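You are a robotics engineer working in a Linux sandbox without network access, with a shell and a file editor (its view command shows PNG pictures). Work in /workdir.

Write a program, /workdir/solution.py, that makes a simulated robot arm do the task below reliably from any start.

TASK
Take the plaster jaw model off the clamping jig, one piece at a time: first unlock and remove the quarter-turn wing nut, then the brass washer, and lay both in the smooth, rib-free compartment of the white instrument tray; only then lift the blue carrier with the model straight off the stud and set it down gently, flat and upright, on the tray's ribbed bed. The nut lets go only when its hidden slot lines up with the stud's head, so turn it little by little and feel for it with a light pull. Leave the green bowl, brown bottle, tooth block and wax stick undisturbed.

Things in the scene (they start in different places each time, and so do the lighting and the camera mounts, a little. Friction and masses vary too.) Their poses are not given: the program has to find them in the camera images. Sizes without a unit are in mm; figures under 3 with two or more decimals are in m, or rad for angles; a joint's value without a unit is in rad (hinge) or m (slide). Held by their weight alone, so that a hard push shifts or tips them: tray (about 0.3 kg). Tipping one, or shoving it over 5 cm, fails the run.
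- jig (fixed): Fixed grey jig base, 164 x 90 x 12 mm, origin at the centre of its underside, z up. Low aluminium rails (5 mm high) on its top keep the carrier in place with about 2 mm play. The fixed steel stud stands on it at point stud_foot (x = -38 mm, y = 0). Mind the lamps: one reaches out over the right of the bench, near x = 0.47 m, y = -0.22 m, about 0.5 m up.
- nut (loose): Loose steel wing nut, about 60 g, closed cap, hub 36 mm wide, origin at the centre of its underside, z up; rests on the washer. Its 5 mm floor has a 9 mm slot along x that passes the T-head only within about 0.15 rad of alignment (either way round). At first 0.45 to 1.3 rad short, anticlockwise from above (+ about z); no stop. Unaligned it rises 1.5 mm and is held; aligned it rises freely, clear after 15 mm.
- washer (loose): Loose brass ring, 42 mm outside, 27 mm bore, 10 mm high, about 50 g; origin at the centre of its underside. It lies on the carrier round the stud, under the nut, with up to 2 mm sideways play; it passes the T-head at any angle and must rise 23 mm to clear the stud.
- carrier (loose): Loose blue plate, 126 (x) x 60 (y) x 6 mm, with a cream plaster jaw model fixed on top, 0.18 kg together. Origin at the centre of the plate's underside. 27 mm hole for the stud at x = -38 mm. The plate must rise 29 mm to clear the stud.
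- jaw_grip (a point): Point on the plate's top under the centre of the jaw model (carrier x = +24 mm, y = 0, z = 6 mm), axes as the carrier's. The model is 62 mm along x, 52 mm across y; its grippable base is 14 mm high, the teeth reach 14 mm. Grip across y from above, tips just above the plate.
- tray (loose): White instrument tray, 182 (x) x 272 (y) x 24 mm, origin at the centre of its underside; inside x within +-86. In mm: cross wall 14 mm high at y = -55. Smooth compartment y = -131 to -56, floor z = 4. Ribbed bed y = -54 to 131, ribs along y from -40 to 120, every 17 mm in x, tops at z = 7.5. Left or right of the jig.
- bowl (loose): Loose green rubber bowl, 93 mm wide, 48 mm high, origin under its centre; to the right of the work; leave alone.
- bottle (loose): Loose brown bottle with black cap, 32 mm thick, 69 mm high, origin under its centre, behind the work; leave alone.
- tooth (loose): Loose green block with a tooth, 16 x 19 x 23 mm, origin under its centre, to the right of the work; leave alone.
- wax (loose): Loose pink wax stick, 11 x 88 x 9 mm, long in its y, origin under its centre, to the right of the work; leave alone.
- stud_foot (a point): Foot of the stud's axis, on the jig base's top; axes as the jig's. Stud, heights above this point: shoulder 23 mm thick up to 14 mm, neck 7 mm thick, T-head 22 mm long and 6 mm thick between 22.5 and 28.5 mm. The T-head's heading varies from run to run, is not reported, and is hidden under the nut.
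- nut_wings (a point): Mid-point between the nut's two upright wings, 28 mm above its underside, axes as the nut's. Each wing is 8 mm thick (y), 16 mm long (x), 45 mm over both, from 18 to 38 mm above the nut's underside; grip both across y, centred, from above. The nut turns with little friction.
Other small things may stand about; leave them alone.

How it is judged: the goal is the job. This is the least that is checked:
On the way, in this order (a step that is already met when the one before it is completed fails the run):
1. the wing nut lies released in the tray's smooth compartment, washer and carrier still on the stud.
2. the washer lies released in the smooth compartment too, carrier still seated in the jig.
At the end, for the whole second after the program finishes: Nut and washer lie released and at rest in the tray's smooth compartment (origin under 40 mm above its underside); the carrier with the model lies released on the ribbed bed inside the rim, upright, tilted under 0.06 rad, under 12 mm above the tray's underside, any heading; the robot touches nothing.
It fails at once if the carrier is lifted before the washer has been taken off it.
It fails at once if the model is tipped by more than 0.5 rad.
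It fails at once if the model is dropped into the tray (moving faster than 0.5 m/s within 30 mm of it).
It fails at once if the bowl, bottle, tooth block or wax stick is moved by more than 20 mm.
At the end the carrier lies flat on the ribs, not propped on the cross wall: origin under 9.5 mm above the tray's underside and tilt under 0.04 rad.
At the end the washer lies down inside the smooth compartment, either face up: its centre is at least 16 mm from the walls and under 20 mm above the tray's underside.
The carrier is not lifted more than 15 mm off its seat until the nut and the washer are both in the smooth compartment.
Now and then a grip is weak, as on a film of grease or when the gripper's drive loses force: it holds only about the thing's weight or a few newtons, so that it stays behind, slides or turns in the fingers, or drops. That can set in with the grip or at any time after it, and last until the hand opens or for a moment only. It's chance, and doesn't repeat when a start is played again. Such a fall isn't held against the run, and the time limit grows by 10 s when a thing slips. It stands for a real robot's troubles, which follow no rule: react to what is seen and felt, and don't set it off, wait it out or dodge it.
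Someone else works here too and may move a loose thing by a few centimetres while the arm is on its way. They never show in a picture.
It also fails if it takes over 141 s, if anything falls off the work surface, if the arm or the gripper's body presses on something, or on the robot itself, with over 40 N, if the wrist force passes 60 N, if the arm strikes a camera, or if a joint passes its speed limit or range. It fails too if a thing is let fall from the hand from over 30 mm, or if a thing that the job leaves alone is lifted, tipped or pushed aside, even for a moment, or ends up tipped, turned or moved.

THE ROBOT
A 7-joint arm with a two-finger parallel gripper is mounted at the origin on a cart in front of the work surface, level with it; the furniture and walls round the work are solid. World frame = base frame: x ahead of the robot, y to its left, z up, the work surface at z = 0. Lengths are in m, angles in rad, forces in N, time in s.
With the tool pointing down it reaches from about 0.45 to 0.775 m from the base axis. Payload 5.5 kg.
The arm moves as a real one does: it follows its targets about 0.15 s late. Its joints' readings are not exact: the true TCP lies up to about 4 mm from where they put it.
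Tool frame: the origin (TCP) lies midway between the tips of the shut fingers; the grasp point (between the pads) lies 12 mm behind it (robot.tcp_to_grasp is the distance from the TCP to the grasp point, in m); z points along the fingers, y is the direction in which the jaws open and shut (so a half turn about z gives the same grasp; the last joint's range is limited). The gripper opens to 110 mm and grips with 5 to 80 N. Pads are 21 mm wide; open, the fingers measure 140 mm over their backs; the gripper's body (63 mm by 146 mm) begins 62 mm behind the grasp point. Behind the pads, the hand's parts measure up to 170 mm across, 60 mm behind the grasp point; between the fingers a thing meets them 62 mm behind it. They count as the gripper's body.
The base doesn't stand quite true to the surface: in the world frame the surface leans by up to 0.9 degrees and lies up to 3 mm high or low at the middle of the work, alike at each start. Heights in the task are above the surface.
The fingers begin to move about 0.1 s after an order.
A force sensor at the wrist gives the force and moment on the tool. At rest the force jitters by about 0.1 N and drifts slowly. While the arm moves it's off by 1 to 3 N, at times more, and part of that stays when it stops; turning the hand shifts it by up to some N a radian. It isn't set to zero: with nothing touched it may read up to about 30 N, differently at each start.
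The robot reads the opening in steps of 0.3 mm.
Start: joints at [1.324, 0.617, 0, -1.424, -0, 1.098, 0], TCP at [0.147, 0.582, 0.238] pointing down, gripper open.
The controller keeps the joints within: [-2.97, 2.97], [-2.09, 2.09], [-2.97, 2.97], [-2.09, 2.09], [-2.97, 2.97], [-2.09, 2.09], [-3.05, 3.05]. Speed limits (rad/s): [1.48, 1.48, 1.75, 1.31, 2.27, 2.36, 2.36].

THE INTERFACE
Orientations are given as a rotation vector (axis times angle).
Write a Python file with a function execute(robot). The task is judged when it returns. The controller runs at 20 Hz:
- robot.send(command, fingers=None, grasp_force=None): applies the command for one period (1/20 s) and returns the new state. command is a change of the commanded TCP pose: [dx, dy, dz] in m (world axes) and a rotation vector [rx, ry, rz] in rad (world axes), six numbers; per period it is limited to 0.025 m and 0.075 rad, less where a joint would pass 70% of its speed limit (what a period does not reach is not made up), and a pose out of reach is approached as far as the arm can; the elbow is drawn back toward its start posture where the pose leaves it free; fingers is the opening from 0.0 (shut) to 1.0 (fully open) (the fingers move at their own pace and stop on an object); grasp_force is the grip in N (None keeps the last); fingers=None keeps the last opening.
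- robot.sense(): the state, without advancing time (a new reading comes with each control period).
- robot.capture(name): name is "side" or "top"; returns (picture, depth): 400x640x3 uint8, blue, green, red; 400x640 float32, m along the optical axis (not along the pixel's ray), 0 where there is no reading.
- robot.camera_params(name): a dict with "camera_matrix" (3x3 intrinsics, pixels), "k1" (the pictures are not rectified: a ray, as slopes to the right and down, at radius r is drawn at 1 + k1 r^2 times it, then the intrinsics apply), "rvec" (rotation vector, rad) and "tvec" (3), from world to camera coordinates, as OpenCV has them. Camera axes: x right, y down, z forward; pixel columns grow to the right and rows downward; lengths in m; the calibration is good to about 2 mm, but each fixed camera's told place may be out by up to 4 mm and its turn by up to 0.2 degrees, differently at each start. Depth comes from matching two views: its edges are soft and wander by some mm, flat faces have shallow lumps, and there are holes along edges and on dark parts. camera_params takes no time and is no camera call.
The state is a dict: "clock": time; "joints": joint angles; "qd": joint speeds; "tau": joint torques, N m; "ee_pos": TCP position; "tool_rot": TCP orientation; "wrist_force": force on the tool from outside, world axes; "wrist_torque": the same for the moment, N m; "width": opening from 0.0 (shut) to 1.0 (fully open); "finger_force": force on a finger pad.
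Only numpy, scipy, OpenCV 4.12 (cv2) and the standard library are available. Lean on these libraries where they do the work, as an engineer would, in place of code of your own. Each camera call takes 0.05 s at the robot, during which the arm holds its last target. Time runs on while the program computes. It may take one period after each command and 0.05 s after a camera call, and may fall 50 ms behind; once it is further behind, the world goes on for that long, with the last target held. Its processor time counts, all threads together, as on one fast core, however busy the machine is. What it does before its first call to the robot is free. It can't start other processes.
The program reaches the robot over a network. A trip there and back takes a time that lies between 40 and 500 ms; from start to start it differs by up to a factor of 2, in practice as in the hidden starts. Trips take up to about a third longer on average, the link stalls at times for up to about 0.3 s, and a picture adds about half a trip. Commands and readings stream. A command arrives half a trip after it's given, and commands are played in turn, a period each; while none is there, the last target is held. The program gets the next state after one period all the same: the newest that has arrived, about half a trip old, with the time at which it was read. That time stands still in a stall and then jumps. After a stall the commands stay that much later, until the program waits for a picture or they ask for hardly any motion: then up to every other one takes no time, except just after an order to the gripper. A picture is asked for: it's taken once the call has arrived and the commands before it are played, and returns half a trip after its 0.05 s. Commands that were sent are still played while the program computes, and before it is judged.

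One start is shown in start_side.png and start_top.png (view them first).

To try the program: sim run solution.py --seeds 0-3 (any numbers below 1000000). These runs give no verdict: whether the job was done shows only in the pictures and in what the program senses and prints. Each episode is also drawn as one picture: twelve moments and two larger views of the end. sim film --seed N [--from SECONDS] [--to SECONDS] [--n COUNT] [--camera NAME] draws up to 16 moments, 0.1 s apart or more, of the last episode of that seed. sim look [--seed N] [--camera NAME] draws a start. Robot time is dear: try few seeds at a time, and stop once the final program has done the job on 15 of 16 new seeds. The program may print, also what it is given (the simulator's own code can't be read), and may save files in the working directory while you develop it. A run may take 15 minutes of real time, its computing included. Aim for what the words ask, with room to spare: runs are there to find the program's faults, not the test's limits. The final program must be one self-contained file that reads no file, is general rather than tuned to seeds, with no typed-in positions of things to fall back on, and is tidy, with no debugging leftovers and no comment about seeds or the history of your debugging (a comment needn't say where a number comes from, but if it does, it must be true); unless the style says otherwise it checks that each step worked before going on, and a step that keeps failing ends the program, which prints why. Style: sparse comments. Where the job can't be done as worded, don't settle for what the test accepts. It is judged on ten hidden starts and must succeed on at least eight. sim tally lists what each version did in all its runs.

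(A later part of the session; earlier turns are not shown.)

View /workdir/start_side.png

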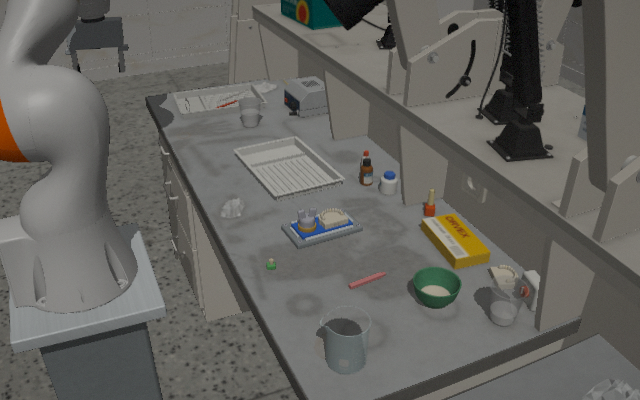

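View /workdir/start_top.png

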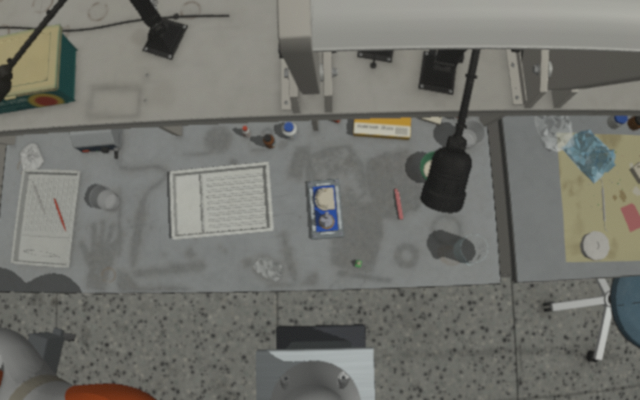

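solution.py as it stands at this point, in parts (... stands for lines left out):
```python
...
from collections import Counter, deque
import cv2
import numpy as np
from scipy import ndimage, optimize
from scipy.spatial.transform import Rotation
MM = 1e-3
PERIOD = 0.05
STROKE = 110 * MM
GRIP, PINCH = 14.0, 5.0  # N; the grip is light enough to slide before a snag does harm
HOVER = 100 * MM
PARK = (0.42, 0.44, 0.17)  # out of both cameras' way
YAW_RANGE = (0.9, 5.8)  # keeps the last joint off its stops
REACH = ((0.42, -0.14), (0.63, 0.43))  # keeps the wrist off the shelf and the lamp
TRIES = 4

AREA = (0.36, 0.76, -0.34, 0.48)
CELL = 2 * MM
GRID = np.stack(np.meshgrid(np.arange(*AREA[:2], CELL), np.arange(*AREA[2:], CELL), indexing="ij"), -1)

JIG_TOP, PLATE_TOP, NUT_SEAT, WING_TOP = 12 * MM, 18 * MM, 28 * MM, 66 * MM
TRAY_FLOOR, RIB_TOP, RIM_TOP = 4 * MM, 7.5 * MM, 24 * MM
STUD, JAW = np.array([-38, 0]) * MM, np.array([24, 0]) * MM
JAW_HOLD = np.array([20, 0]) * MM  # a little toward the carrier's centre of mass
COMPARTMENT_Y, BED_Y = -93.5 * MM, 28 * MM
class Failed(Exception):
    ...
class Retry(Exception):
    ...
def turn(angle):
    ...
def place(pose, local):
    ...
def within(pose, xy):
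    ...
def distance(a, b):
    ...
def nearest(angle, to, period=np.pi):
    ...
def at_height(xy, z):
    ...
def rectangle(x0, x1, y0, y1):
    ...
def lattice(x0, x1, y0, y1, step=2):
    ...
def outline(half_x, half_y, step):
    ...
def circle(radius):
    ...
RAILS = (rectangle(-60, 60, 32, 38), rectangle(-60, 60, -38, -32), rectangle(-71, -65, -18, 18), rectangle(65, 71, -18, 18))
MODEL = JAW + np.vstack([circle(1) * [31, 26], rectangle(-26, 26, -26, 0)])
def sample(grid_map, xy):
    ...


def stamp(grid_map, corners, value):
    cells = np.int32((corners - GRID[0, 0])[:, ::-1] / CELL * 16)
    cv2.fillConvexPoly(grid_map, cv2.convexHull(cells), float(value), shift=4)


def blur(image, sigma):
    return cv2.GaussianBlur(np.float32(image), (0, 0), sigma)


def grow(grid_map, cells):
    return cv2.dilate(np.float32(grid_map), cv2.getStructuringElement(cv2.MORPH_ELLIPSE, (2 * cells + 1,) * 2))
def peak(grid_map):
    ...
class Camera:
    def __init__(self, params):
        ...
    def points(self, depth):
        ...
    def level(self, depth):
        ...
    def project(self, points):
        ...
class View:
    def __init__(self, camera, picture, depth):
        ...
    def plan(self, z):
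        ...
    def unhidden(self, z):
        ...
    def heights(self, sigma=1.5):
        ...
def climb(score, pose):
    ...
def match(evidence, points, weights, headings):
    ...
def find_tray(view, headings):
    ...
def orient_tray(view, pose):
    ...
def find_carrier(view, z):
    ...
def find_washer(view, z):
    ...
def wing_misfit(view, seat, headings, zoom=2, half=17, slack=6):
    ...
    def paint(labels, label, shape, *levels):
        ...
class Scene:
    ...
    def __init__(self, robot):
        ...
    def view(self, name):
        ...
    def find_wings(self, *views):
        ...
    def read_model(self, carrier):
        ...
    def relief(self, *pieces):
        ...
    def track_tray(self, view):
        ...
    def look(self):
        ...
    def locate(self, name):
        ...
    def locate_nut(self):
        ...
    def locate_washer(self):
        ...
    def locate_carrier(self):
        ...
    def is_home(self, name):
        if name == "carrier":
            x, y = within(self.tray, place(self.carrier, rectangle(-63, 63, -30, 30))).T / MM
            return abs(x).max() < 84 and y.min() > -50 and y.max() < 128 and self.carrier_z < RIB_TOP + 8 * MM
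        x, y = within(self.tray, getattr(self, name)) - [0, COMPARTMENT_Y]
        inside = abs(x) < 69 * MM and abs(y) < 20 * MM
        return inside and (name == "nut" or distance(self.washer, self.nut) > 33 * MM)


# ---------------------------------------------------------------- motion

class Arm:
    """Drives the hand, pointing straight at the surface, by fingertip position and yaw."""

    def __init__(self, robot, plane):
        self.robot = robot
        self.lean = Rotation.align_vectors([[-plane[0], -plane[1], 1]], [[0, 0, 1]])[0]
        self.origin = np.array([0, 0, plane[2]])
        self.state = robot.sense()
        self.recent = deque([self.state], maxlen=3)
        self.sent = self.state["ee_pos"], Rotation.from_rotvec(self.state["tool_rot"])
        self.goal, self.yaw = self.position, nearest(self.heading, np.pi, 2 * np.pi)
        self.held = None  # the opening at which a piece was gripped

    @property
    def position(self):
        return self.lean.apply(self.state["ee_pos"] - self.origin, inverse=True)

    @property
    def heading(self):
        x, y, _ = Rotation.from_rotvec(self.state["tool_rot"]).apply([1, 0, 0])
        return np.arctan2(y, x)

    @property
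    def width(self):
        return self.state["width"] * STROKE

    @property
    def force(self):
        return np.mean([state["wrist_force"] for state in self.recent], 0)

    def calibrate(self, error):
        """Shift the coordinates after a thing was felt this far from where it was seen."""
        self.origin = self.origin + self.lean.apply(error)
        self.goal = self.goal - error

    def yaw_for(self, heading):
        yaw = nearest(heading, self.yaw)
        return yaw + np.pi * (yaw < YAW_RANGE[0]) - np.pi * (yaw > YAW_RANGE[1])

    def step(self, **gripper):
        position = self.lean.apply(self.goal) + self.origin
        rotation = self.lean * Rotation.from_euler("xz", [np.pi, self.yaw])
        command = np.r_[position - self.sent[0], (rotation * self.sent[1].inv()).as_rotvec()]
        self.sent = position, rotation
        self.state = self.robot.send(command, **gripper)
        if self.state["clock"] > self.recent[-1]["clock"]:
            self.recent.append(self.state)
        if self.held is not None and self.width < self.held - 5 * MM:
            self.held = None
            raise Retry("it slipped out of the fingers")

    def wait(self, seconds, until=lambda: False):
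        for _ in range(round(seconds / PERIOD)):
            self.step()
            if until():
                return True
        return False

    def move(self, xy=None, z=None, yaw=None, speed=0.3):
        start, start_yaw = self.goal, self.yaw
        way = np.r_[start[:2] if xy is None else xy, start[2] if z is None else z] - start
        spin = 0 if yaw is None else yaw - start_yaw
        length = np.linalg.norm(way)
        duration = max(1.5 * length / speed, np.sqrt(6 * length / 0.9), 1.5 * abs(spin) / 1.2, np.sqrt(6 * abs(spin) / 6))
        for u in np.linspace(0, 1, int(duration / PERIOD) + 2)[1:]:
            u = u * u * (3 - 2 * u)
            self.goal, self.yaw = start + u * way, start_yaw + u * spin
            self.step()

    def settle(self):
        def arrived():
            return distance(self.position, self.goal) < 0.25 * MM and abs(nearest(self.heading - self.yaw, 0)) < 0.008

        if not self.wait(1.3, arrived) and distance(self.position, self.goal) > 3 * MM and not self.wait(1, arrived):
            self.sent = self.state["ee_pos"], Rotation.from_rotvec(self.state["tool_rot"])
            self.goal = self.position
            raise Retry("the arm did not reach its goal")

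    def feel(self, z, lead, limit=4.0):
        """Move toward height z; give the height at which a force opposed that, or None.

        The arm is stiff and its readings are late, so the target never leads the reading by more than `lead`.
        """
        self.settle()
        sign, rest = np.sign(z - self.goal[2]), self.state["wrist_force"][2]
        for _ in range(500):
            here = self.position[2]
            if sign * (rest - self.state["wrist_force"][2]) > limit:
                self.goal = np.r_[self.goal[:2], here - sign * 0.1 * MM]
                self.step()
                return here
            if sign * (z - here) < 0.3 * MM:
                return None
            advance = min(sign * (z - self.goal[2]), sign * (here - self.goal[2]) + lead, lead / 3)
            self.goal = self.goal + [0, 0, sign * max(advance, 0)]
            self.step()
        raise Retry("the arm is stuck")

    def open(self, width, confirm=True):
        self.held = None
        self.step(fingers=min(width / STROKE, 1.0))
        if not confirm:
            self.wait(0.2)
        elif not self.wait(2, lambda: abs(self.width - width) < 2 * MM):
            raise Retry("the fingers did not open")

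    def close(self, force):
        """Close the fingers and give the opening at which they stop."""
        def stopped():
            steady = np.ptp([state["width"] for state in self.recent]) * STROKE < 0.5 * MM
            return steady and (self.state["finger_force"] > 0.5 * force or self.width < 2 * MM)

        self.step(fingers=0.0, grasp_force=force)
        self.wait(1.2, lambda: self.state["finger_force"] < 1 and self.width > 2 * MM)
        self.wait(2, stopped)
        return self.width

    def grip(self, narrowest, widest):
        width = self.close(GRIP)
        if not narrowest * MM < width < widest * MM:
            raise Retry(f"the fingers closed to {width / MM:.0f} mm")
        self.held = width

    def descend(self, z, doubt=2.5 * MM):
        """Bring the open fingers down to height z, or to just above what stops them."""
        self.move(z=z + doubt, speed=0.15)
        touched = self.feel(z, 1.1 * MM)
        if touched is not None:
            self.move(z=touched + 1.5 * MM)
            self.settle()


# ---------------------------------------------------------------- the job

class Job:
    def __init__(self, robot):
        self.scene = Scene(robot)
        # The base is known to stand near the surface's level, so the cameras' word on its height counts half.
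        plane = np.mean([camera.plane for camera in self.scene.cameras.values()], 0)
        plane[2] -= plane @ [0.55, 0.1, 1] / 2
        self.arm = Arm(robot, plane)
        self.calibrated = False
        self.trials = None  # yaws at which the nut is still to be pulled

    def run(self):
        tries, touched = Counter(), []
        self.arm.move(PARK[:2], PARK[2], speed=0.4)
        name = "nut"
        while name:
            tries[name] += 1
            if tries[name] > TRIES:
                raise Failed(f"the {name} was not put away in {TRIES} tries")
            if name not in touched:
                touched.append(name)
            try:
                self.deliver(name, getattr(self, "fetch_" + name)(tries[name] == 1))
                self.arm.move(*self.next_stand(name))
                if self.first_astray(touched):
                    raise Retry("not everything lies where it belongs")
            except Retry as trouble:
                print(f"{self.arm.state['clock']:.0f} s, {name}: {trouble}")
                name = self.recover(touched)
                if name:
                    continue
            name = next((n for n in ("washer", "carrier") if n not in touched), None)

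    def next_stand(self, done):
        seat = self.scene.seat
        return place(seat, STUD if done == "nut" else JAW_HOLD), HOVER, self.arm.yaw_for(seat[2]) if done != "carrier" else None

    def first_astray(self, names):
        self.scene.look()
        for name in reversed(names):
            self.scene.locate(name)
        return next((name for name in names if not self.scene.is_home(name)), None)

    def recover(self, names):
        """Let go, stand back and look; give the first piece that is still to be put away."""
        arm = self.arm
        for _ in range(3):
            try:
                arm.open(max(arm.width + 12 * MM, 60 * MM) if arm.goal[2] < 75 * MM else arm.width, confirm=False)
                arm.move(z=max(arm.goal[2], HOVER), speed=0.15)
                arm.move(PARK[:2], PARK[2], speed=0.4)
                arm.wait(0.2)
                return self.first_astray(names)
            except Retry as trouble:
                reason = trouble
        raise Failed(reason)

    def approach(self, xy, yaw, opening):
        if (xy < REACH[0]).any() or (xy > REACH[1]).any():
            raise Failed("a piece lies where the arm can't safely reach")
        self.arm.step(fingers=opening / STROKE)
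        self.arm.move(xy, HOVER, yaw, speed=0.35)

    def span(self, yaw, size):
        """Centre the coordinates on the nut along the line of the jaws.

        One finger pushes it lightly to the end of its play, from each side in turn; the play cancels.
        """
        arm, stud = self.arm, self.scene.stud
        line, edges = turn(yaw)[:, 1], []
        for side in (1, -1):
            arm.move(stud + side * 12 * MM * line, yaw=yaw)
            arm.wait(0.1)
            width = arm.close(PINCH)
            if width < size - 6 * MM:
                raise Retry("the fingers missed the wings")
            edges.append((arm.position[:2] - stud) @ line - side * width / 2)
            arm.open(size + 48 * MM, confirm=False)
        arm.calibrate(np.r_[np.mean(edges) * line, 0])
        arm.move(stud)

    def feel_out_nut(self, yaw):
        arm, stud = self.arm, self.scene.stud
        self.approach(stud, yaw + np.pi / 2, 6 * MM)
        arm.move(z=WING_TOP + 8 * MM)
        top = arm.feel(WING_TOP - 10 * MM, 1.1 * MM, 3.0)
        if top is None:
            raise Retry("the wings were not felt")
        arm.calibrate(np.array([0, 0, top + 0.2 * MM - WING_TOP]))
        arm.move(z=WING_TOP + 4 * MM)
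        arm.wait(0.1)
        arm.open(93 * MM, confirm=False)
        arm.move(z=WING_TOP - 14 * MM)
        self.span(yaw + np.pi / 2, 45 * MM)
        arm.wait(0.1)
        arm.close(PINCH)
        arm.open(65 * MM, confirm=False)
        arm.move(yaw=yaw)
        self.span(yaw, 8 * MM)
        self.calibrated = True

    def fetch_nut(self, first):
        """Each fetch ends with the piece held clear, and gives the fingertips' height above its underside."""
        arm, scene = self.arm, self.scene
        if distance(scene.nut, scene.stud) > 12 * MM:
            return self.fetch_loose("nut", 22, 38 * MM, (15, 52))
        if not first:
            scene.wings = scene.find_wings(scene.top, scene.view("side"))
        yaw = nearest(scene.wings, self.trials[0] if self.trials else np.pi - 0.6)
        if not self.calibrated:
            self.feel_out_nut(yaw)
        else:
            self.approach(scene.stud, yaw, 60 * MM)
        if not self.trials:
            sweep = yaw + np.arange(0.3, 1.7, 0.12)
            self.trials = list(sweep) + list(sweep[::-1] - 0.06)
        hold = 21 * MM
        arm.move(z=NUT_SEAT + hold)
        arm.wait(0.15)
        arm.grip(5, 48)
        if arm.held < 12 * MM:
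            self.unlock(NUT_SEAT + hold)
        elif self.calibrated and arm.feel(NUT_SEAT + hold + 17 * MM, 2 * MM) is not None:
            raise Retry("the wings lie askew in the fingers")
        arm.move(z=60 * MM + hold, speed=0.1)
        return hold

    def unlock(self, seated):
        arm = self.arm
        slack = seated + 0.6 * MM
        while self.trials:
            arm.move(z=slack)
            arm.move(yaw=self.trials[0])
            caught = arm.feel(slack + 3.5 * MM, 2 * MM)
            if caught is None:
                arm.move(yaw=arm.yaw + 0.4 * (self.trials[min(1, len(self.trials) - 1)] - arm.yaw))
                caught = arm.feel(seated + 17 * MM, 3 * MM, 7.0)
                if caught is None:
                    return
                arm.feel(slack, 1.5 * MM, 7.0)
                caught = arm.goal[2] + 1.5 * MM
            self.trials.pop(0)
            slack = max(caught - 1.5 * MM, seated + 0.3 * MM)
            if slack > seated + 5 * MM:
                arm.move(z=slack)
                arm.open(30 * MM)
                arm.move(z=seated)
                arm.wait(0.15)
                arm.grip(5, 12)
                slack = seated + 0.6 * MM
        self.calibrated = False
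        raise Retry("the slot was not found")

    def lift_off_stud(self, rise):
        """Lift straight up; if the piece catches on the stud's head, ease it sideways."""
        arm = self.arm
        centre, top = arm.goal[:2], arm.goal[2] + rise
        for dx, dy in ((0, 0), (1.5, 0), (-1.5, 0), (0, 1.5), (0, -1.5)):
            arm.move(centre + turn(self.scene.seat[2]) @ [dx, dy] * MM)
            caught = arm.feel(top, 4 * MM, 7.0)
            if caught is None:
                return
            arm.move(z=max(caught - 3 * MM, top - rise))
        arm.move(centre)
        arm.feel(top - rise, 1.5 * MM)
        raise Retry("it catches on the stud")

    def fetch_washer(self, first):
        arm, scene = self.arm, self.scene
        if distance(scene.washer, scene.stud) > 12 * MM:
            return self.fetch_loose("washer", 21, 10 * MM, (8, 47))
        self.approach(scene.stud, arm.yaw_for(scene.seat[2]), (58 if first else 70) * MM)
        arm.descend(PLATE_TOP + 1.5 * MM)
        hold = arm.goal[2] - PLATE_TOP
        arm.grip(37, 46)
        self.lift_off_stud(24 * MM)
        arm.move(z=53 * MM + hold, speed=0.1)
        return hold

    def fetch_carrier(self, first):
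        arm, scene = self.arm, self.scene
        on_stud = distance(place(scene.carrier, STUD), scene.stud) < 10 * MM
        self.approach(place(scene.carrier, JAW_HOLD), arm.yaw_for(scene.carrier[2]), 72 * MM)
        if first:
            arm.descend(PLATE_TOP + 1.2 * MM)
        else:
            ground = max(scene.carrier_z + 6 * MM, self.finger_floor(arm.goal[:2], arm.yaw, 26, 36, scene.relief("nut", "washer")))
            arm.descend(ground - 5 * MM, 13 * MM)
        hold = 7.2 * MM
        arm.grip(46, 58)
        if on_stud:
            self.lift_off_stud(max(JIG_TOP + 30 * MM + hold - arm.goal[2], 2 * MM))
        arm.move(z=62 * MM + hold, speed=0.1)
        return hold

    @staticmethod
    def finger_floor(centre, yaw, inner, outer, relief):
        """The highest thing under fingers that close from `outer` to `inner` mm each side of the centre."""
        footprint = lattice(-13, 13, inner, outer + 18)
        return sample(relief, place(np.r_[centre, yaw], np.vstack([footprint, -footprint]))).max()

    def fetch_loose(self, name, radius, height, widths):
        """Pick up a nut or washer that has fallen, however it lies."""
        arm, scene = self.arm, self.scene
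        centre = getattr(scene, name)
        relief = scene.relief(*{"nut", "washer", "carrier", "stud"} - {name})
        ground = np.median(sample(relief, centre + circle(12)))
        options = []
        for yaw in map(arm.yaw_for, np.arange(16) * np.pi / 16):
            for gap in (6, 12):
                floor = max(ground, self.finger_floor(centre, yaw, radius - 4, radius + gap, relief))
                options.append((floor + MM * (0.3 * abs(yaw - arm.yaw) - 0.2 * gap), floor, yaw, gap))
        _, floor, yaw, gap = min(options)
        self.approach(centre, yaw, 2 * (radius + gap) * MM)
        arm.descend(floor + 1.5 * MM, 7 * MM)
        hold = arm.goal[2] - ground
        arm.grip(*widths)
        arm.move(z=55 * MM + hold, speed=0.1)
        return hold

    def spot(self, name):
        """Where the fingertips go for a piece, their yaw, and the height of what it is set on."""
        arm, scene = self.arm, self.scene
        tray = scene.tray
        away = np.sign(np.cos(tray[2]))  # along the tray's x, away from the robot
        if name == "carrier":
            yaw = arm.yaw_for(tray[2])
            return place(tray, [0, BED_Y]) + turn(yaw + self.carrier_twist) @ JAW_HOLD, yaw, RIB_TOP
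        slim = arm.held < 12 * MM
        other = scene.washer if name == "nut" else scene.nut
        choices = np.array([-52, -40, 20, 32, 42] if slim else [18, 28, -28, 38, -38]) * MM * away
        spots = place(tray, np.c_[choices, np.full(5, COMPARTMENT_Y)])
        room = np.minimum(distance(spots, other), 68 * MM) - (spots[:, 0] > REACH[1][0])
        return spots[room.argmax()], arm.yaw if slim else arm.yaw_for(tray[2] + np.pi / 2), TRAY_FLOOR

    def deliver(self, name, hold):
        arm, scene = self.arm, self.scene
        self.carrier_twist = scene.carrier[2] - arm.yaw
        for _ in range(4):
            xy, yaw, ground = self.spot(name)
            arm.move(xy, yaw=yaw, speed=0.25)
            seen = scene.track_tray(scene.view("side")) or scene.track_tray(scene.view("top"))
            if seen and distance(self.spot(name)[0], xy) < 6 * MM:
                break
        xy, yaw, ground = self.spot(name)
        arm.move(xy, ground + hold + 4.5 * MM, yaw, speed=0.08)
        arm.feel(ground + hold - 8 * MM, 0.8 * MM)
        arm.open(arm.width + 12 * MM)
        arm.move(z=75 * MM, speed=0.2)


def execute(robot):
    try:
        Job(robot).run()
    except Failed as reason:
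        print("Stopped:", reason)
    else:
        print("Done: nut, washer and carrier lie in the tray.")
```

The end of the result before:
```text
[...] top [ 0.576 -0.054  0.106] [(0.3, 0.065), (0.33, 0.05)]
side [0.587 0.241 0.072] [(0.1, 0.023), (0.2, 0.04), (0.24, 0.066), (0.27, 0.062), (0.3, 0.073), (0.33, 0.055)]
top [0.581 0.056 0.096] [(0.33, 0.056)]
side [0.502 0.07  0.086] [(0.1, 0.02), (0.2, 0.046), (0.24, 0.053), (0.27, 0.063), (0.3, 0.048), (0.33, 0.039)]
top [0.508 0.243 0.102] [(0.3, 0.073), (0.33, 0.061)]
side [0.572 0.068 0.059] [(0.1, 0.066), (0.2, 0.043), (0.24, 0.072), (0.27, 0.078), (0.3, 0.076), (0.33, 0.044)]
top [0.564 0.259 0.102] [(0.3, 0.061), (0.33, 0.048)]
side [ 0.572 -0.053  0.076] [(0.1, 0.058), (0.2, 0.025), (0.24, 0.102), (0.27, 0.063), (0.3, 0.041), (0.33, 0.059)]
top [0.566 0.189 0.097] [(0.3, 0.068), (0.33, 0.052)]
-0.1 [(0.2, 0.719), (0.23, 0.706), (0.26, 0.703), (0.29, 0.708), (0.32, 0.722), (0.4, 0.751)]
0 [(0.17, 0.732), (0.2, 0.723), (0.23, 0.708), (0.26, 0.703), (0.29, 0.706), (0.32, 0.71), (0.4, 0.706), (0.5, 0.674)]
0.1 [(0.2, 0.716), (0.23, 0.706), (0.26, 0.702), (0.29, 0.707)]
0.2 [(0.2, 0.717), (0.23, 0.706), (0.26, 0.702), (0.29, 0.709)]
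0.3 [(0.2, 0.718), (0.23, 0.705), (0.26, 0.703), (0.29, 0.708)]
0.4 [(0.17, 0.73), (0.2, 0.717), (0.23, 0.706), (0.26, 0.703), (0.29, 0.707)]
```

```bash
cd /workdir; python3 - <<'E'
s=open('solution.py').read()
def rep(a,b):
    global s
    assert s.count(a)==1,a
    s=s.replace(a,b)
rep('(0.63, 0.43))','(0.62, 0.45))')
rep('''        x, y = within(self.tray, getattr(self, name)) - [0, COMPARTMENT_Y]
        inside = abs(x) < 69 * MM and abs(y) < 20 * MM
        return inside and (name == "nut" or distance(self.washer, self.nut) > 33 * MM)
''','''        if name == "washer":
            return self.in_compartment(self.washer) and distance(self.washer, self.nut) > 33 * MM
        leaves_room = abs(within(self.tray, self.nut)[0]) > 28 * MM or self.in_compartment(self.washer)
        return self.in_compartment(self.nut) and leaves_room

    def in_compartment(self, xy):
        return (abs(within(self.tray, xy) - [0, COMPARTMENT_Y]) < [69 * MM, 20 * MM]).all()
''')
s=s[:s.index('# ---------------------------------------------------------------- motion')]+'''# ---------------------------------------------------------------- motion

class Arm:
    """Drives the hand, pointing straight at the surface, by fingertip position and yaw."""

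    def __init__(self, robot, slope):
        self.robot = robot
        self.lean = Rotation.align_vectors([[-slope[0], -slope[1], 1]], [[0, 0, 1]])[0]
        self.origin = np.array([0, 0, -slope @ GRID.mean((0, 1))])
        self.state = robot.sense()
        self.recent = deque([self.state], maxlen=3)
        self.sent = self.state["ee_pos"], Rotation.from_rotvec(self.state["tool_rot"])
        self.goal, self.yaw = self.position, nearest(self.heading, np.pi, 2 * np.pi)
        self.opening = self.width
        self.lost_below = 0  # a narrower opening than this means that the piece has slipped out

    @property
    def position(self):
        return self.lean.apply(self.state["ee_pos"] - self.origin, inverse=True)

    @property
    def heading(self):
        x, y, _ = Rotation.from_rotvec(self.state["tool_rot"]).apply([1, 0, 0])
        return np.arctan2(y, x)

    @property
    def width(self):
        return max(self.state["width"], 0) * STROKE

    @property
    def support(self):
        """The upward force on the hand; only its changes mean anything."""
        return self.state["wrist_force"][2]

    def calibrate(self, error):
        """Shift the coordinates after a thing was felt this far from where it was expected."""
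        self.origin = self.origin + self.lean.apply(error)
        self.goal = self.goal - error

    def yaw_for(self, heading, near=None):
        yaw = nearest(heading, self.yaw if near is None else near)
        return yaw + np.pi * (yaw < YAW_RANGE[0]) - np.pi * (yaw > YAW_RANGE[1])

    def step(self, **gripper):
        position = self.lean.apply(self.goal) + self.origin
        rotation = self.lean * Rotation.from_euler("xz", [np.pi, self.yaw])
        command = np.r_[position - self.sent[0], (rotation * self.sent[1].inv()).as_rotvec()]
        self.sent = position, rotation
        self.state = self.robot.send(command, **gripper)
        if self.state["clock"] > self.recent[-1]["clock"]:
            self.recent.append(self.state)
        if self.width < self.lost_below:
            self.lost_below = 0
            raise Retry("it slipped out of the fingers")

    def wait(self, seconds, until=lambda: False):
        for _ in range(round(seconds / PERIOD)):
            self.step()
            if until():
                return True
        return False

    def move(self, xy=None, z=None, yaw=None, speed=0.3):
        start, start_yaw = self.goal, self.yaw
        way = np.r_[start[:2] if xy is None else xy, start[2] if z is None else z] - start
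        spin = 0 if yaw is None else yaw - start_yaw
        length = np.linalg.norm(way)
        duration = max(1.5 * length / speed, np.sqrt(6 * length / 0.9), 1.5 * abs(spin) / 1.2, np.sqrt(abs(spin)))
        for u in np.linspace(0, 1, int(duration / PERIOD) + 2)[1:]:
            u = u * u * (3 - 2 * u)
            self.goal, self.yaw = start + u * way, start_yaw + u * spin
            self.step()

    def turned(self, tolerance):
        return abs(nearest(self.heading - self.yaw, 0)) < tolerance

    def settle(self):
        """Wait until the readings show the arm at its goal, and make up for any motion the controller cut."""
        def near(tolerance):
            return distance(self.position, self.goal) < tolerance and self.turned(0.01)

        for _ in range(2):
            if self.wait(1.2, lambda: near(0.3 * MM)) or self.wait(1, lambda: near(1.5 * MM)):
                return
            goal, yaw = self.goal, self.yaw
            self.sent = self.state["ee_pos"], Rotation.from_rotvec(self.state["tool_rot"])
            self.goal, self.yaw = self.position, nearest(self.heading, yaw, 2 * np.pi)
            self.move(goal[:2], goal[2], yaw, speed=0.05)
        raise Failed("the arm does not reach its goal")

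    def feel(self, z, lead, limit):
        """Move toward height z; give the height at which a force of `limit` opposed that, or None.

        The arm is stiff and its readings are late, so the target never leads the reading by more than `lead`.
        """
        sign, rest = np.sign(z - self.position[2]), self.support
        for _ in range(400):
            here = self.position[2]
            if sign * (rest - self.support) > limit:
                self.goal = np.r_[self.goal[:2], here - sign * 0.1 * MM]
                self.step()
                return here
            if sign * (z - here) < 0.4 * MM:
                return None
            advance = min(sign * (z - self.goal[2]), sign * (here - self.goal[2]) + lead, lead / 3)
            self.goal = self.goal + [0, 0, sign * max(advance, 0)]
            self.step()
        raise Retry("the arm is stuck")

    def open(self, width, confirm=False):
        self.lost_below, self.opening = 0, width
        self.step(fingers=min(width / STROKE, 1.0))
        if not confirm:
            self.wait(0.25)
        elif not self.wait(2.5, lambda: abs(self.width - width) < 2 * MM):
            raise Retry("the fingers did not open")

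    def close(self, force):
        """Close the fingers and give the opening at which they stop."""
        def stopped():
            steady = np.ptp([state["width"] for state in self.recent]) * STROKE < 0.5 * MM
            return steady and self.width < self.opening - 2 * MM

        self.step(fingers=0.0, grasp_force=force)
        self.wait(1.2, lambda: self.width > self.opening - 2 * MM)
        self.wait(2.5, stopped)
        return self.width

    def grip(self, narrowest, widest):
        width = self.close(GRIP)
        if not narrowest * MM < width < widest * MM:
            raise Retry(f"the fingers closed to {width / MM:.0f} mm")
        self.lost_below = width - 4 * MM

    def descend(self, z, doubt=2 * MM):
        """Bring the open fingers down to height z, or to just above what stops them."""
        self.move(z=z + doubt, speed=0.15)
        self.settle()
        touched = self.feel(z, 1.2 * MM, 4.0)
        if touched is not None:
            self.move(z=touched + 1.5 * MM)
            self.settle()

    def carry_at(self, z):
        self.move(z=z, speed=0.1)
        self.lost_below = 3 * MM  # up here a piece that has only shifted must not be let go


# ---------------------------------------------------------------- the job

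class Job:
    """Each fetch ends with the piece held clear, and gives the fingertips' height above its underside."""

    def __init__(self, robot):
        self.scene = Scene(robot)
        self.arm = Arm(robot, np.mean([camera.plane[:2] for camera in self.scene.cameras.values()], 0))
        self.calibrated = False
        self.trials = []  # yaws at which the nut is still to be pulled
        self.carrier_twist = 0  # the held carrier's heading less the hand's yaw

    def run(self):
        fetch = {"nut": self.fetch_nut, "washer": self.fetch_washer, "carrier": self.fetch_carrier}
        self.arm.move(PARK[:2], PARK[2], speed=0.4)
        begun, tries = [], Counter()
        for name in fetch:
            begun.append(name)
            while name:
                tries[name] += 1
                if tries[name] > TRIES:
                    raise Failed(f"the {name} was not put away in {TRIES} tries")
                try:
                    self.deliver(name, fetch[name](tries[name] == 1))
                    self.return_to_jig(name)
                    if self.first_astray(begun):
                        raise Retry("not everything lies where it belongs")
                    break
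                except Retry as trouble:
                    print(f"{self.arm.state['clock']:.0f} s, {name}: {trouble}")
                    name = self.recover(begun)

    def return_to_jig(self, done):
        seat = self.scene.seat
        self.arm.move(place(seat, STUD if done == "nut" else JAW_HOLD), HOVER, self.arm.yaw_for(seat[2]), speed=0.35)

    def first_astray(self, names):
        self.scene.look()
        for name in reversed(names):
            self.scene.locate(name)
        return next((name for name in names if not self.scene.is_home(name)), None)

    def recover(self, names):
        """Stand back and look; give the first piece that is still to be put away."""
        arm = self.arm
        arm.open(arm.opening)
        arm.move(z=max(arm.goal[2], HOVER), speed=0.2)
        arm.move(PARK[:2], PARK[2], speed=0.4)
        for _ in range(3):
            try:
                return self.first_astray(names)
            except Retry as trouble:
                reason = trouble
        raise Failed(reason)

    def approach(self, xy, yaw, opening):
        if (xy < REACH[0]).any() or (xy > REACH[1]).any():
            raise Failed("a piece lies where the arm can't safely reach")
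        self.arm.open(opening)
        self.arm.move(xy, HOVER, yaw, speed=0.4)

    def span(self, yaw, size):
        """Centre the coordinates on the nut along the line of the jaws.

        One finger pushes it lightly to the end of its play, from each side in turn, so that the play cancels.
        """
        arm, stud = self.arm, self.scene.stud
        line, edges = turn(yaw)[:, 1], []
        for side in (1, -1):
            for offset in (12 * MM, 19 * MM):
                arm.move(stud + side * offset * line, yaw=yaw)
                arm.wait(0.1)
                width = arm.close(PINCH)
                edge = (arm.position[:2] - stud) @ line - side * width / 2
                if width < size - 5 * MM:
                    raise Retry("the fingers missed the wings")
                arm.open(arm.opening)
                if width > size:
                    break
            edges.append(edge)
        arm.calibrate(np.r_[np.mean(edges) * line, 0])
        arm.move(stud)
        arm.wait(0.1)

    def feel_out_nut(self, yaw):
        arm = self.arm
        self.approach(self.scene.stud, yaw + np.pi / 2, 6 * MM)
        arm.move(z=WING_TOP + 11 * MM)
        arm.settle()
        top = arm.feel(WING_TOP - 11 * MM, 1.2 * MM, 3.0)
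        if top is None:
            raise Retry("the wings were not felt")
        arm.calibrate(np.array([0, 0, top + 0.2 * MM - WING_TOP]))
        arm.move(z=WING_TOP + 4 * MM)
        arm.wait(0.1)
        arm.open(104 * MM)
        arm.move(z=WING_TOP - 14 * MM)
        self.span(yaw + np.pi / 2, 44.5 * MM)
        arm.close(PINCH)  # brings the nut back to the middle of its play
        arm.open(80 * MM)
        arm.move(yaw=yaw)
        self.span(yaw, 10 * MM)
        self.calibrated = True

    def fetch_nut(self, first):
        arm, scene = self.arm, self.scene
        if distance(scene.nut, scene.stud) > 12 * MM:
            return self.fetch_loose("nut", 23, (6, 56))
        if not first:
            scene.wings = scene.find_wings(scene.top, scene.view("side"))
        if self.trials:
            yaw = arm.yaw_for(scene.wings, self.trials[0])
            self.approach(scene.stud, yaw, 60 * MM)
        else:
            yaw = arm.yaw_for(scene.wings, np.pi - 0.6)
            self.feel_out_nut(yaw)
            sweep = yaw + np.arange(0.3, 1.7, 0.13)
            self.trials = list(sweep) + list(sweep[::-1] - 0.065)
        hold = 21 * MM
        arm.move(z=NUT_SEAT + hold, speed=0.15)
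        arm.wait(0.15)
        arm.grip(5, 48)
        if arm.width < 12 * MM:
            self.unlock(NUT_SEAT + hold)
        else:  # held by the hub: it has come to rest on top of the stud
            if arm.feel(NUT_SEAT + hold + 10 * MM, 2 * MM, 5.0) is not None:
                raise Retry("the wings lie askew in the fingers")
            hold -= 12 * MM
        arm.carry_at(60 * MM + hold)
        return hold

    def unlock(self, seated):
        """Turn the nut step by step, with a light pull after each, and draw it off when it gives."""
        arm = self.arm
        slack = seated + 0.6 * MM
        while self.trials:
            arm.move(z=slack)
            arm.move(yaw=self.trials[0])
            arm.wait(0.1)
            arm.move(z=slack + 2 * MM)
            arm.wait(1.5, lambda: arm.turned(0.03))
            caught = arm.feel(slack + 3.5 * MM, 2 * MM, 4.0)
            if caught is None:
                onward = (self.trials[min(1, len(self.trials) - 1)] - arm.yaw) / 4  # toward the slot's middle
                arm.move(yaw=arm.yaw + onward)
                if arm.feel(seated + 17 * MM, 5 * MM, 7.0) is None:
                    return
                arm.settle()
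                arm.feel(slack, 2 * MM, 12.0)
                arm.settle()
                caught = arm.goal[2] + 1.5 * MM
            self.trials.pop(0)
            slack = max(caught - 1.5 * MM, seated + 0.4 * MM)
            if slack > seated + 5 * MM:  # the fingers have crept up the wings
                arm.move(z=slack)
                arm.open(30 * MM)
                arm.move(z=seated)
                arm.wait(0.15)
                arm.grip(5, 12)
                slack = seated + 0.6 * MM
        raise Retry("the slot was not found")

    def lift_off_stud(self, top):
        """Lift straight up; if the piece catches on the stud's head, ease it sideways."""
        arm = self.arm
        centre, bottom = arm.goal[:2], arm.goal[2]
        for shift in ((0, 0), (1.5, 0), (-1.5, 0), (0, 1.5), (0, -1.5)):
            if any(shift):
                arm.move(centre + turn(self.scene.seat[2]) @ shift * MM)
                arm.settle()
            caught = arm.feel(top, 5 * MM, 8.0)
            if caught is None:
                return
            arm.move(z=max(caught - 3 * MM, bottom))
        arm.move(centre)
        arm.settle()
        arm.feel(bottom, 2 * MM, 5.0)
        raise Retry("it catches on the stud")

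    def fetch_washer(self, first):
        arm, scene = self.arm, self.scene
        if distance(scene.washer, scene.stud) > 12 * MM:
            return self.fetch_loose("washer", 21, (7, 47))
        self.approach(scene.stud, arm.yaw_for(scene.seat[2]), (58 if first else 70) * MM)
        arm.descend(PLATE_TOP + 1.5 * MM)
        hold = arm.goal[2] - PLATE_TOP
        arm.grip(37, 46)
        self.lift_off_stud(PLATE_TOP + 24 * MM + hold)
        arm.carry_at(53 * MM + hold)
        return hold

    def fetch_carrier(self, first):
        arm, scene = self.arm, self.scene
        hold = 7.2 * MM
        self.approach(place(scene.carrier, JAW_HOLD), arm.yaw_for(scene.carrier[2]), 72 * MM)
        self.carrier_twist = scene.carrier[2] - arm.yaw
        if first:
            arm.descend(JIG_TOP + hold)
        else:
            floor = finger_floor(np.r_[arm.goal[:2], arm.yaw], 26, 36, scene.relief("nut", "washer"))
            arm.descend(max(scene.carrier_z + 6 * MM, floor) - 6 * MM, 13 * MM)
        arm.grip(46, 58)
        if distance(place(scene.carrier, STUD), scene.stud) < 10 * MM:
            self.lift_off_stud(max(JIG_TOP + 30 * MM + hold, arm.goal[2] + 5 * MM))
        arm.carry_at(62 * MM + hold)
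        return hold

    def fetch_loose(self, name, radius, widths):
        """Pick up a nut or washer that has fallen, from the side that leaves the fingers most room."""
        arm, scene = self.arm, self.scene
        centre = getattr(scene, name)
        relief = scene.relief(*{"nut", "washer", "carrier", "stud"} - {name})
        ground = np.median(sample(relief, centre + circle(12)))
        options = []
        for yaw in map(arm.yaw_for, np.arange(16) * np.pi / 16):
            for gap in (6, 12):
                floor = max(ground, finger_floor(np.r_[centre, yaw], radius - 4, radius + gap, relief))
                options.append((floor + MM * (0.3 * abs(yaw - arm.yaw) - 0.2 * gap), floor, yaw, gap))
        _, floor, yaw, gap = min(options)
        self.approach(centre, yaw, 2 * (radius + gap) * MM)
        arm.descend(floor + 1.5 * MM, 6 * MM)
        hold = arm.goal[2] - ground
        arm.grip(*widths)
        arm.carry_at(55 * MM + hold)
        return hold

    def spot(self, name):
        """Where the fingertips go to set a piece down, their yaw, and the height of the tray there."""
        arm, scene = self.arm, self.scene
        tray = scene.tray
        away = np.sign(np.cos(tray[2]))  # along the tray's x, away from the robot and toward the shelf
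        if name == "carrier":
            yaw = arm.yaw_for(tray[2])
            grip = turn(yaw + self.carrier_twist) @ JAW_HOLD
            excess = place(tray, [0, BED_Y])[0] + grip[0] - REACH[1][0] + 15 * MM
            return place(tray, [-away * np.clip(excess, 0, 14 * MM), BED_Y]) + grip, yaw, RIB_TOP
        by_wings = name == "nut" and arm.width < 12 * MM
        choices = [-54, 54] if by_wings else [-40, 40] if name == "nut" else [14, 20, 28, -20, -28, -40, 40]
        spots = place(tray, [[away * x * MM, COMPARTMENT_Y] for x in choices])
        room = np.minimum(distance(spots, scene.washer if name == "nut" else scene.nut), 65 * MM)
        return spots[room.argmax()], arm.yaw if by_wings else arm.yaw_for(tray[2] + np.pi / 2), TRAY_FLOOR

    def deliver(self, name, hold):
        arm, scene = self.arm, self.scene
        for _ in range(4):  # the tray may be moved while the arm is on its way
            xy, yaw, ground = self.spot(name)
            arm.move(xy, yaw=yaw, speed=0.25)
            seen = scene.track_tray(scene.view("side")) or scene.track_tray(scene.view("top"))
            if seen and distance(self.spot(name)[0], xy) < 7 * MM:
                break
        else:
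            raise Failed("the tray is not to be seen at rest")
        arm.step()
        hanging = arm.support
        xy, yaw, ground = self.spot(name)
        arm.move(xy, ground + hold + 3.5 * MM, yaw, speed=0.08)
        arm.step(grasp_force=PINCH)  # the piece now slides in the fingers before it presses hard
        arm.settle()
        if arm.support - hanging < 5.0:
            arm.feel(ground + hold - 8 * MM, 1.2 * MM, 3.0)
        arm.open(arm.width + 9 * MM, confirm=True)
        arm.move(z=75 * MM, speed=0.2)


def execute(robot):
    try:
        Job(robot).run()
    except Failed as reason:
        print("Stopped:", reason)
    else:
        print("Done: nut, washer and carrier lie in the tray.")
'''
rep('''        self.calibrated = False
''','')
rep('''        self.calibrated = True
''','')
rep('''def blur(image''','''def finger_floor(hand, inner, outer, relief):
    """The highest thing under fingers that close from `outer` to `inner` mm each side of the hand's pose."""
    footprint = lattice(-13, 13, inner, outer + 18)
    return sample(relief, place(hand, np.vstack([footprint, -footprint]))).max()


def blur(image''')
open('solution.py','w').write(s)
E
rm data/r_*; cat solution.py dev_tail.py > dev.py; sim run dev.py --seeds 2-9 | grep -v drawn; grep -h -E "calibrate|deliver|recover" data/r_*.txt | head -0; for f in data/r_*.txt; do echo $f; grep -E "calibrate" $f | awk '{$1=$2=$3="";printf "%s",$0}'; echo; grep feel $f | sed 's/feel//;s/dF//' | tr -s ' ' | awk '{printf "%s |",$0}'; echo; grep track $f | sed 's/.*array(//;s/)).*//' | tr -d '\n'; echo; done
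```

```text
seed 2: ran (105.31 s, 2.02 s of it while the program computed)
  peaks (forces smoothed over 0.04 s; joint_speed as a share of its limit): {'wrist_N': 28.53, 'joint_speed': 0.65}; upsets: ['tray was moved 19 mm at 5.9 s']
  printed:
    key 21407
    Done: nut, washer and carrier lie in the tray.
seed 3: ran (81.3 s, 2.13 s of it while the program computed)
  peaks (forces smoothed over 0.04 s; joint_speed as a share of its limit): {'wrist_N': 23.21, 'joint_speed': 0.54}; upsets: ['tray was moved 25 mm at 6.2 s']
  printed:
    key 28839
    Done: nut, washer and carrier lie in the tray.
seed 4: ran (89.54 s, 2.05 s of it while the program computed)
  peaks (forces smoothed over 0.04 s; joint_speed as a share of its limit): {'wrist_N': 24.73, 'joint_speed': 0.65}
  printed:
    key 30141
    Done: nut, washer and carrier lie in the tray.
seed 5: ran (97.82 s, 4.14 s of it while the program computed)
  peaks (forces smoothed over 0.04 s; joint_speed as a share of its limit): {'wrist_N': 24.71, 'joint_speed': 0.41}
  printed:
    key 30282
    26 s, nut: it slipped out of the fingers
    37 s, nut: it slipped out of the fingers
    Done: nut, washer and carrier lie in the tray.
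seed 6: ran (74.87 s, 2.04 s of it while the program computed)
  peaks (forces smoothed over 0.04 s; joint_speed as a share of its limit): {'wrist_N': 21.64, 'joint_speed': 0.63}
  printed:
    key 58417
    Done: nut, washer and carrier lie in the tray.
seed 7: ran (85.92 s, 2.09 s of it while the program computed)
  peaks (forces smoothed over 0.04 s; joint_speed as a share of its limit): {'wrist_N': 28.38, 'joint_speed': 0.42}
  printed:
    key 52237
    Done: nut, washer and carrier lie in the tray.
seed 8: ran (98.79 s, 2.17 s of it while the program computed)
  peaks (forces smoothed over 0.04 s; joint_speed as a share of its limit): {'wrist_N': 29.6, 'joint_speed': 0.47}; upsets: ['tray was moved 16 mm at 5.8 s']
  printed:
    key 10013
    Done: nut, washer and carrier lie in the tray.
seed 9: ran (91.23 s, 2.21 s of it while the program computed)
  peaks (forces smoothed over 0.04 s; joint_speed as a share of its limit): {'wrist_N': 21.31, 'joint_speed': 0.55}; upsets: ['tray was moved 22 mm at 34.2 s']
  printed:
    key 67598
    43 s, nut: not everything lies where it belongs
    Done: nut, washer and carrier lie in the tray.
8 run
data/r_10013.txt
   [0. 0. 4.7] dF[0. 0. 0.]   [-0.1 -1.2 0. ] dF[0. 0. 0.]   [ 2.9 -0.3 0. ] dF[0. 0. 0.]
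 7.4 4.4s (55.0, '->', 70.5, 3.04) [1. 1. 7.] | 26.9 0.3s (53.1, '->', 50.7, 1.77) [ 3. 1. 21.] | 28.4 0.3s (52.9, '->', 50.8, 1.9) [ 3. 1. 18.] | 29.9 0.4s (52.9, '->', 51.0, 2.03) [ 2. 0. 11.] | 31.5 0.3s (53.0, '->', 51.1, 2.16) [1. 0. 7.] | 33.1 0.4s (53.1, '->', 51.3, 2.29) [1. 1. 6.] | 34.7 1.0s (53.3, '->', 52.0, 2.42) [1. 1. 9.] | 36.9 1.1s (54.0, '->', 53.5, 2.55) [1. 1. 4.] | 39.2 1.1s (55.5, '->', None, 2.68) [0. 1. 0.] | 40.5 2.3s (66.0, '->', None, 2.72) [0. 0. 1.] | 49.3 2.9s (17.0, '->', 24.1, 2.72) [0. 0. 4.] | 57.9 1.6s (19.5, '->', None, 3.31) [0. 0. 1.] | 60.4 3.8s (43.5, '->', None, 3.31) [0. 0. 1.] | 69.4 3.6s (-2.5, '->', 3.7, 4.69) [1. 0. 6.] | 79.0 1.4s (19.2, '->', None, 3.31) [0. 0. 0.] | 81.1 4.7s (49.2, '->', None, 3.31) [0. 0. 3.] | 90.6 3.0s (6.7, '->', 13.6, 3.14) [ 3. 1. 10.] |
[ 573.9,  264.2, 3117. ][ 574. ,  264.2, 3115.7][ 574.6,  264.9, 3114.3][ 574.1,  264.9, 3115.4][ 574.6,  265.7, 3113.8][ 576.7,  265.6, 3139.6][ 574.7,  264.9, 3113.4]
data/r_21407.txt
   [0. 0. 5.] dF[0. 0. 0.]   [ 0.3 -3.2 0. ] dF[0. 0. 0.]   [-1.9 -0.2 0. ] dF[0. 0. 0.]
 7.7 4.8s (55.0, '->', 70.8, 3.24) [1. 0. 6.] | 29.2 0.3s (53.1, '->', 50.6, 1.97) [ 3. 1. 18.] | 30.9 0.2s (52.9, '->', 50.9, 2.1) [ 2. 0. 13.] | 32.3 0.4s (52.9, '->', 51.0, 2.23) [1. 1. 8.] | 34.0 1.1s (53.0, '->', 51.4, 2.36) [0. 1. 5.] | 36.4 1.2s (53.4, '->', 52.6, 2.49) [0. 1. 6.] | 38.8 1.2s (54.6, '->', None, 2.62) [1. 1. 1.] | 40.2 2.7s (66.0, '->', None, 2.65) [1. 1. 1.] | 49.9 6.2s (17.0, '->', 19.3, 2.65) [1. 1. 3.] | 61.9 1.5s (19.5, '->', None, 2.89) [0. 0. 0.] | 64.3 3.9s (43.5, '->', None, 2.89) [1. 0. 1.] | 73.5 4.1s (-2.5, '->', 3.2, 1.51) [1. 1. 4.] | 83.9 1.7s (19.2, '->', None, 2.89) [0. 0. 0.] | 86.5 5.1s (49.2, '->', None, 2.89) [0. 0. 3.] | 96.3 3.4s (6.7, '->', 13.2, 3.07) [1. 1. 4.] |
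[ 574.8,  255.5, 3056.5][ 575.4,  256.3, 3054.4][ 575.2,  254.6, 3051.9][ 576.7,  256.5, 3080.6][ 575.2,  254.6, 3052. ][ 575. ,  256.5, 3068.9][ 575.2,  254.8, 3052.3]
data/r_28839.txt
   [0. 0. 5.5] dF[0. 0. 0.]   [ 0.4 -0.4 0. ] dF[0. 0. 0.]   [2.3 2.3 0. ] dF[0. 0. 0.]
 6.3 3.3s (55.0, '->', 71.3, 3.93) [1. 0. 6.] | 23.2 0.4s (53.1, '->', 51.3, 2.66) [0. 0. 5.] | 24.6 0.9s (53.3, '->', 52.3, 2.79) [0. 1. 7.] | 26.5 0.9s (54.3, '->', None, 2.92) [1. 0. 0.] | 27.6 2.0s (66.0, '->', None, 2.95) [0. 0. 1.] | 34.6 4.5s (17.0, '->', 19.5, 2.95) [0. 1. 4.] | 43.8 1.1s (19.5, '->', None, 3.19) [0. 0. 0.] | 45.6 2.9s (43.5, '->', None, 3.19) [1. 0. 1.] | 53.6 3.2s (-2.5, '->', 3.0, 4.6) [1. 1. 4.] | 62.5 1.3s (19.2, '->', None, 3.19) [0. 0. 0.] | 64.5 4.3s (49.2, '->', None, 3.19) [0. 0. 2.] | 73.4 2.8s (6.7, '->', 12.3, 3.07) [1. 1. 7.] |
[ 521.8,  -29.5, 3067.3][ 521.3,  -29.5, 3067.7][ 520.9,  -29.2, 3075.9][ 525.1,  -30.3, 3035.9][ 525.1,  -30.3, 3034.2][ 520.9,  -29. , 3075.2][ 521.2,  -28.6, 3070.6][ 521.1,  -29.4, 3073.3]
data/r_30141.txt
   [0. 0. 4.8] dF[0. 0. 0.]   [ 0.8 -4. 0. ] dF[0. 0. 0.]   [5.9 1.2 0. ] dF[0. 0. 0.]
 7.2 4.4s (55.0, '->', 70.6, 3.34) [1. 0. 5.] | 27.1 0.2s (53.1, '->', 50.7, 2.07) [ 3. 0. 14.] | 28.4 0.4s (52.9, '->', 51.0, 2.2) [ 2. 0. 12.] | 29.7 0.5s (53.0, '->', 51.2, 2.33) [1. 0. 5.] | 31.2 0.9s (53.2, '->', 52.1, 2.46) [1. 1. 8.] | 33.1 1.0s (54.1, '->', None, 2.59) [1. 1. 0.] | 34.3 2.3s (66.0, '->', None, 2.62) [1. 1. 1.] | 41.9 3.0s (17.0, '->', 23.3, 2.62) [0. 1. 3.] | 50.5 1.3s (19.5, '->', None, 2.88) [0. 0. 0.] | 52.5 3.2s (43.5, '->', None, 2.88) [0. 0. 1.] | 60.8 3.4s (-2.5, '->', 3.6, 1.51) [1. 0. 5.] | 70.0 1.4s (19.2, '->', None, 2.88) [0. 0. 0.] | 72.3 4.8s (49.2, '->', None, 2.88) [0. 0. 3.] | 81.7 2.7s (6.7, '->', 13.4, 3.1) [1. 1. 4.] |
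[ 551.7,  252.1, 3077.3][ 551.5,  251.7, 3072.4][ 552.4,  251.6, 3077.2][ 551.4,  251.8, 3071.2][ 553.1,  251.3, 3097.3][ 551.4,  251.5, 3072.3]
data/r_30282.txt
   [0. 0. 4.7] dF[0. 0. 0.]   [ 1. -1.9 0. ] dF[0. 0. 0.]   [2.2 1.2 0. ] dF[0. 0. 0.]
 6.2 3.3s (55.0, '->', 70.5, 3.63) [ 2. 1. 12.] | 22.8 0.8s (53.1, '->', None, 2.36) [0. 0. 1.] | 23.9 1.8s (66.0, '->', None, 2.39) [0. 1. 1.] | 34.1 0.7s (53.1, '->', None, 2.36) [0. 0. 1.] | 35.0 1.6s (66.0, '->', None, 2.39) [0. 0. 1.] | 45.2 0.3s (53.1, '->', 51.0, 2.36) [1. 1. 9.] | 46.5 0.8s (53.0, '->', 51.7, 2.49) [1. 1. 9.] | 48.1 0.7s (53.7, '->', 52.6, 2.62) [0. 0. 6.] | 49.8 0.8s (54.6, '->', None, 2.75) [1. 0. 1.] | 50.8 1.6s (66.0, '->', None, 2.78) [1. 0. 0.] | 56.1 2.3s (17.0, '->', 23.8, 2.78) [1. 1. 3.] | 63.1 1.1s (19.5, '->', None, 3.01) [0. 0. 0.] | 64.9 2.7s (43.5, '->', None, 3.01) [1. 0. 1.] | 72.1 2.7s (-2.5, '->', 3.6, 1.48) [ 2. 1. 11.] | 80.6 1.1s (19.2, '->', None, 3.01) [0. 0. 0.] | 82.4 3.8s (49.2, '->', None, 3.01) [1. 0. 3.] | 90.8 2.1s (6.7, '->', 13.9, 3.05) [2. 1. 8.] |
[ 561.6,  -30.7, 3048.1][ 561.7,  -30.7, 3048.2][ 561.9,  -30.8, 3056.8][ 561.7,  -30.7, 3049. ][ 560.8,  -30.8, 3048.2][ 562.1,  -31.1, 3049.1][ 561.4,  -31.2, 3054.1][ 561.8,  -30.8, 3048.2]
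data/r_52237.txt
   [0. 0. 4.9] dF[0. 0. 0.]   [0.1 0.4 0. ] dF[0. 0. 0.]   [ 3.2 -1. 0. ] dF[0. 0. 0.]
 7.5 3.8s (55.0, '->', 70.7, 2.85) [1. 1. 7.] | 25.5 0.3s (53.1, '->', 50.7, 1.58) [ 3. 2. 18.] | 26.8 0.4s (52.9, '->', 50.7, 1.71) [ 2. 1. 14.] | 28.2 0.4s (52.9, '->', 50.8, 1.84) [ 2. 1. 13.] | 29.6 0.4s (52.9, '->', 50.9, 1.97) [ 2. 1. 11.] | 31.1 0.4s (52.9, '->', 51.0, 2.1) [1. 1. 6.] | 32.4 1.0s (53.0, '->', 52.0, 2.23) [ 3. 2. 11.] | 34.5 1.0s (54.0, '->', None, 2.36) [2. 2. 2.] | 35.7 2.1s (66.0, '->', None, 2.39) [2. 2. 2.] | 41.8 2.5s (17.0, '->', 24.0, 2.39) [1. 1. 3.] | 49.3 1.2s (19.5, '->', None, 2.98) [0. 0. 1.] | 51.2 3.3s (43.5, '->', None, 2.98) [0. 0. 1.] | 58.8 2.6s (-2.5, '->', 4.9, 1.64) [2. 1. 9.] | 67.2 1.2s (19.2, '->', None, 2.98) [0. 0. 0.] | 69.2 4.1s (49.2, '->', None, 2.98) [0. 1. 3.] | 78.0 2.6s (6.7, '->', 13.8, 3.21) [1. 1. 8.] |
[ 553.8,  -27.5, 3226.3][ 555. ,  -26.7, 3207.9][ 555. ,  -27.2, 3211.1][ 555.3,  -26.9, 3206.8][ 554.4,  -26.9, 3207.3][ 555.1,  -26.7, 3207.4]
data/r_58417.txt
   [0. 0. 4.9] dF[0. 0. 0.]   [-0. -0.6 0. ] dF[0. 0. 0.]   [ 1.5 -0. 0. ] dF[0. 0. 0.]
 6.7 3.0s (55.0, '->', 70.7, 3.14) [1. 0. 7.] | 23.1 0.6s (53.1, '->', 51.5, 1.87) [1. 0. 4.] | 24.6 0.8s (53.5, '->', 52.7, 2.0) [0. 1. 6.] | 26.3 0.8s (54.7, '->', None, 2.13) [0. 0. 1.] | 27.3 1.5s (66.0, '->', None, 2.16) [0. 0. 1.] | 33.7 2.2s (17.0, '->', 23.9, 2.16) [1. 0. 3.] | 41.1 1.0s (19.5, '->', None, 3.07) [0. 0. 0.] | 42.7 3.0s (43.5, '->', None, 3.07) [0. 0. 2.] | 50.6 2.6s (-2.5, '->', 4.0, 1.53) [1. 1. 4.] | 58.9 1.0s (19.2, '->', None, 3.07) [0. 0. 0.] | 60.5 3.3s (49.2, '->', None, 3.07) [1. 0. 2.] | 68.0 2.1s (6.7, '->', 13.9, 3.1) [ 3. 2. 11.] |
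[ 570.4,  258. , 3103.9][ 570.5,  258.3, 3108.2][ 570.5,  258.7, 3104.7][ 570.3,  258.2, 3109.4][ 570.1,  258.5, 3103.8][ 570.4,  258.3, 3110.7]
data/r_67598.txt
   [0. 0. 4.2] dF[0. 0. 0.]   [ 0.3 -1. 0. ] dF[0. 0. 0.]   [-3. -0.9 0. ] dF[0. 0. 0.]
 6.9 4.8s (55.0, '->', 70.0, 3.44) [1. 0. 4.] | 26.4 1.1s (53.1, '->', 52.1, 2.17) [ 2. 1. 11.] | 28.7 1.1s (54.1, '->', None, 2.3) [0. 1. 1.] | 29.9 2.5s (66.0, '->', None, 2.33) [1. 0. 2.] | 38.0 2.7s (17.0, '->', 24.9, 2.33) [1. 1. 3.] | 49.9 1.5s (19.5, '->', None, 3.31) [0. 0. 0.] | 52.3 3.7s (43.5, '->', None, 3.31) [0. 0. 2.] | 61.0 3.4s (-2.5, '->', 4.4, 4.8) [1. 1. 5.] | 70.7 1.5s (19.2, '->', None, 3.31) [0. 0. 0.] | 73.1 5.0s (49.2, '->', None, 3.31) [0. 1. 3.] | 83.3 2.3s (6.7, '->', 14.9, 3.23) [2. 1. 9.] |
[ 551.7,  -55.3, 3234.2][ 552.5,  -54.9, 3232.1][ 550.7,  -55.4, 3222.4][ 550.6,  -55.4, 3222.2][ 551.3,  -55.4, 3229.3][ 550.7,  -55.2, 3222.6][ 550.3,  -55.1, 3228.4][ 550.7,  -55.4, 3222.4]
```

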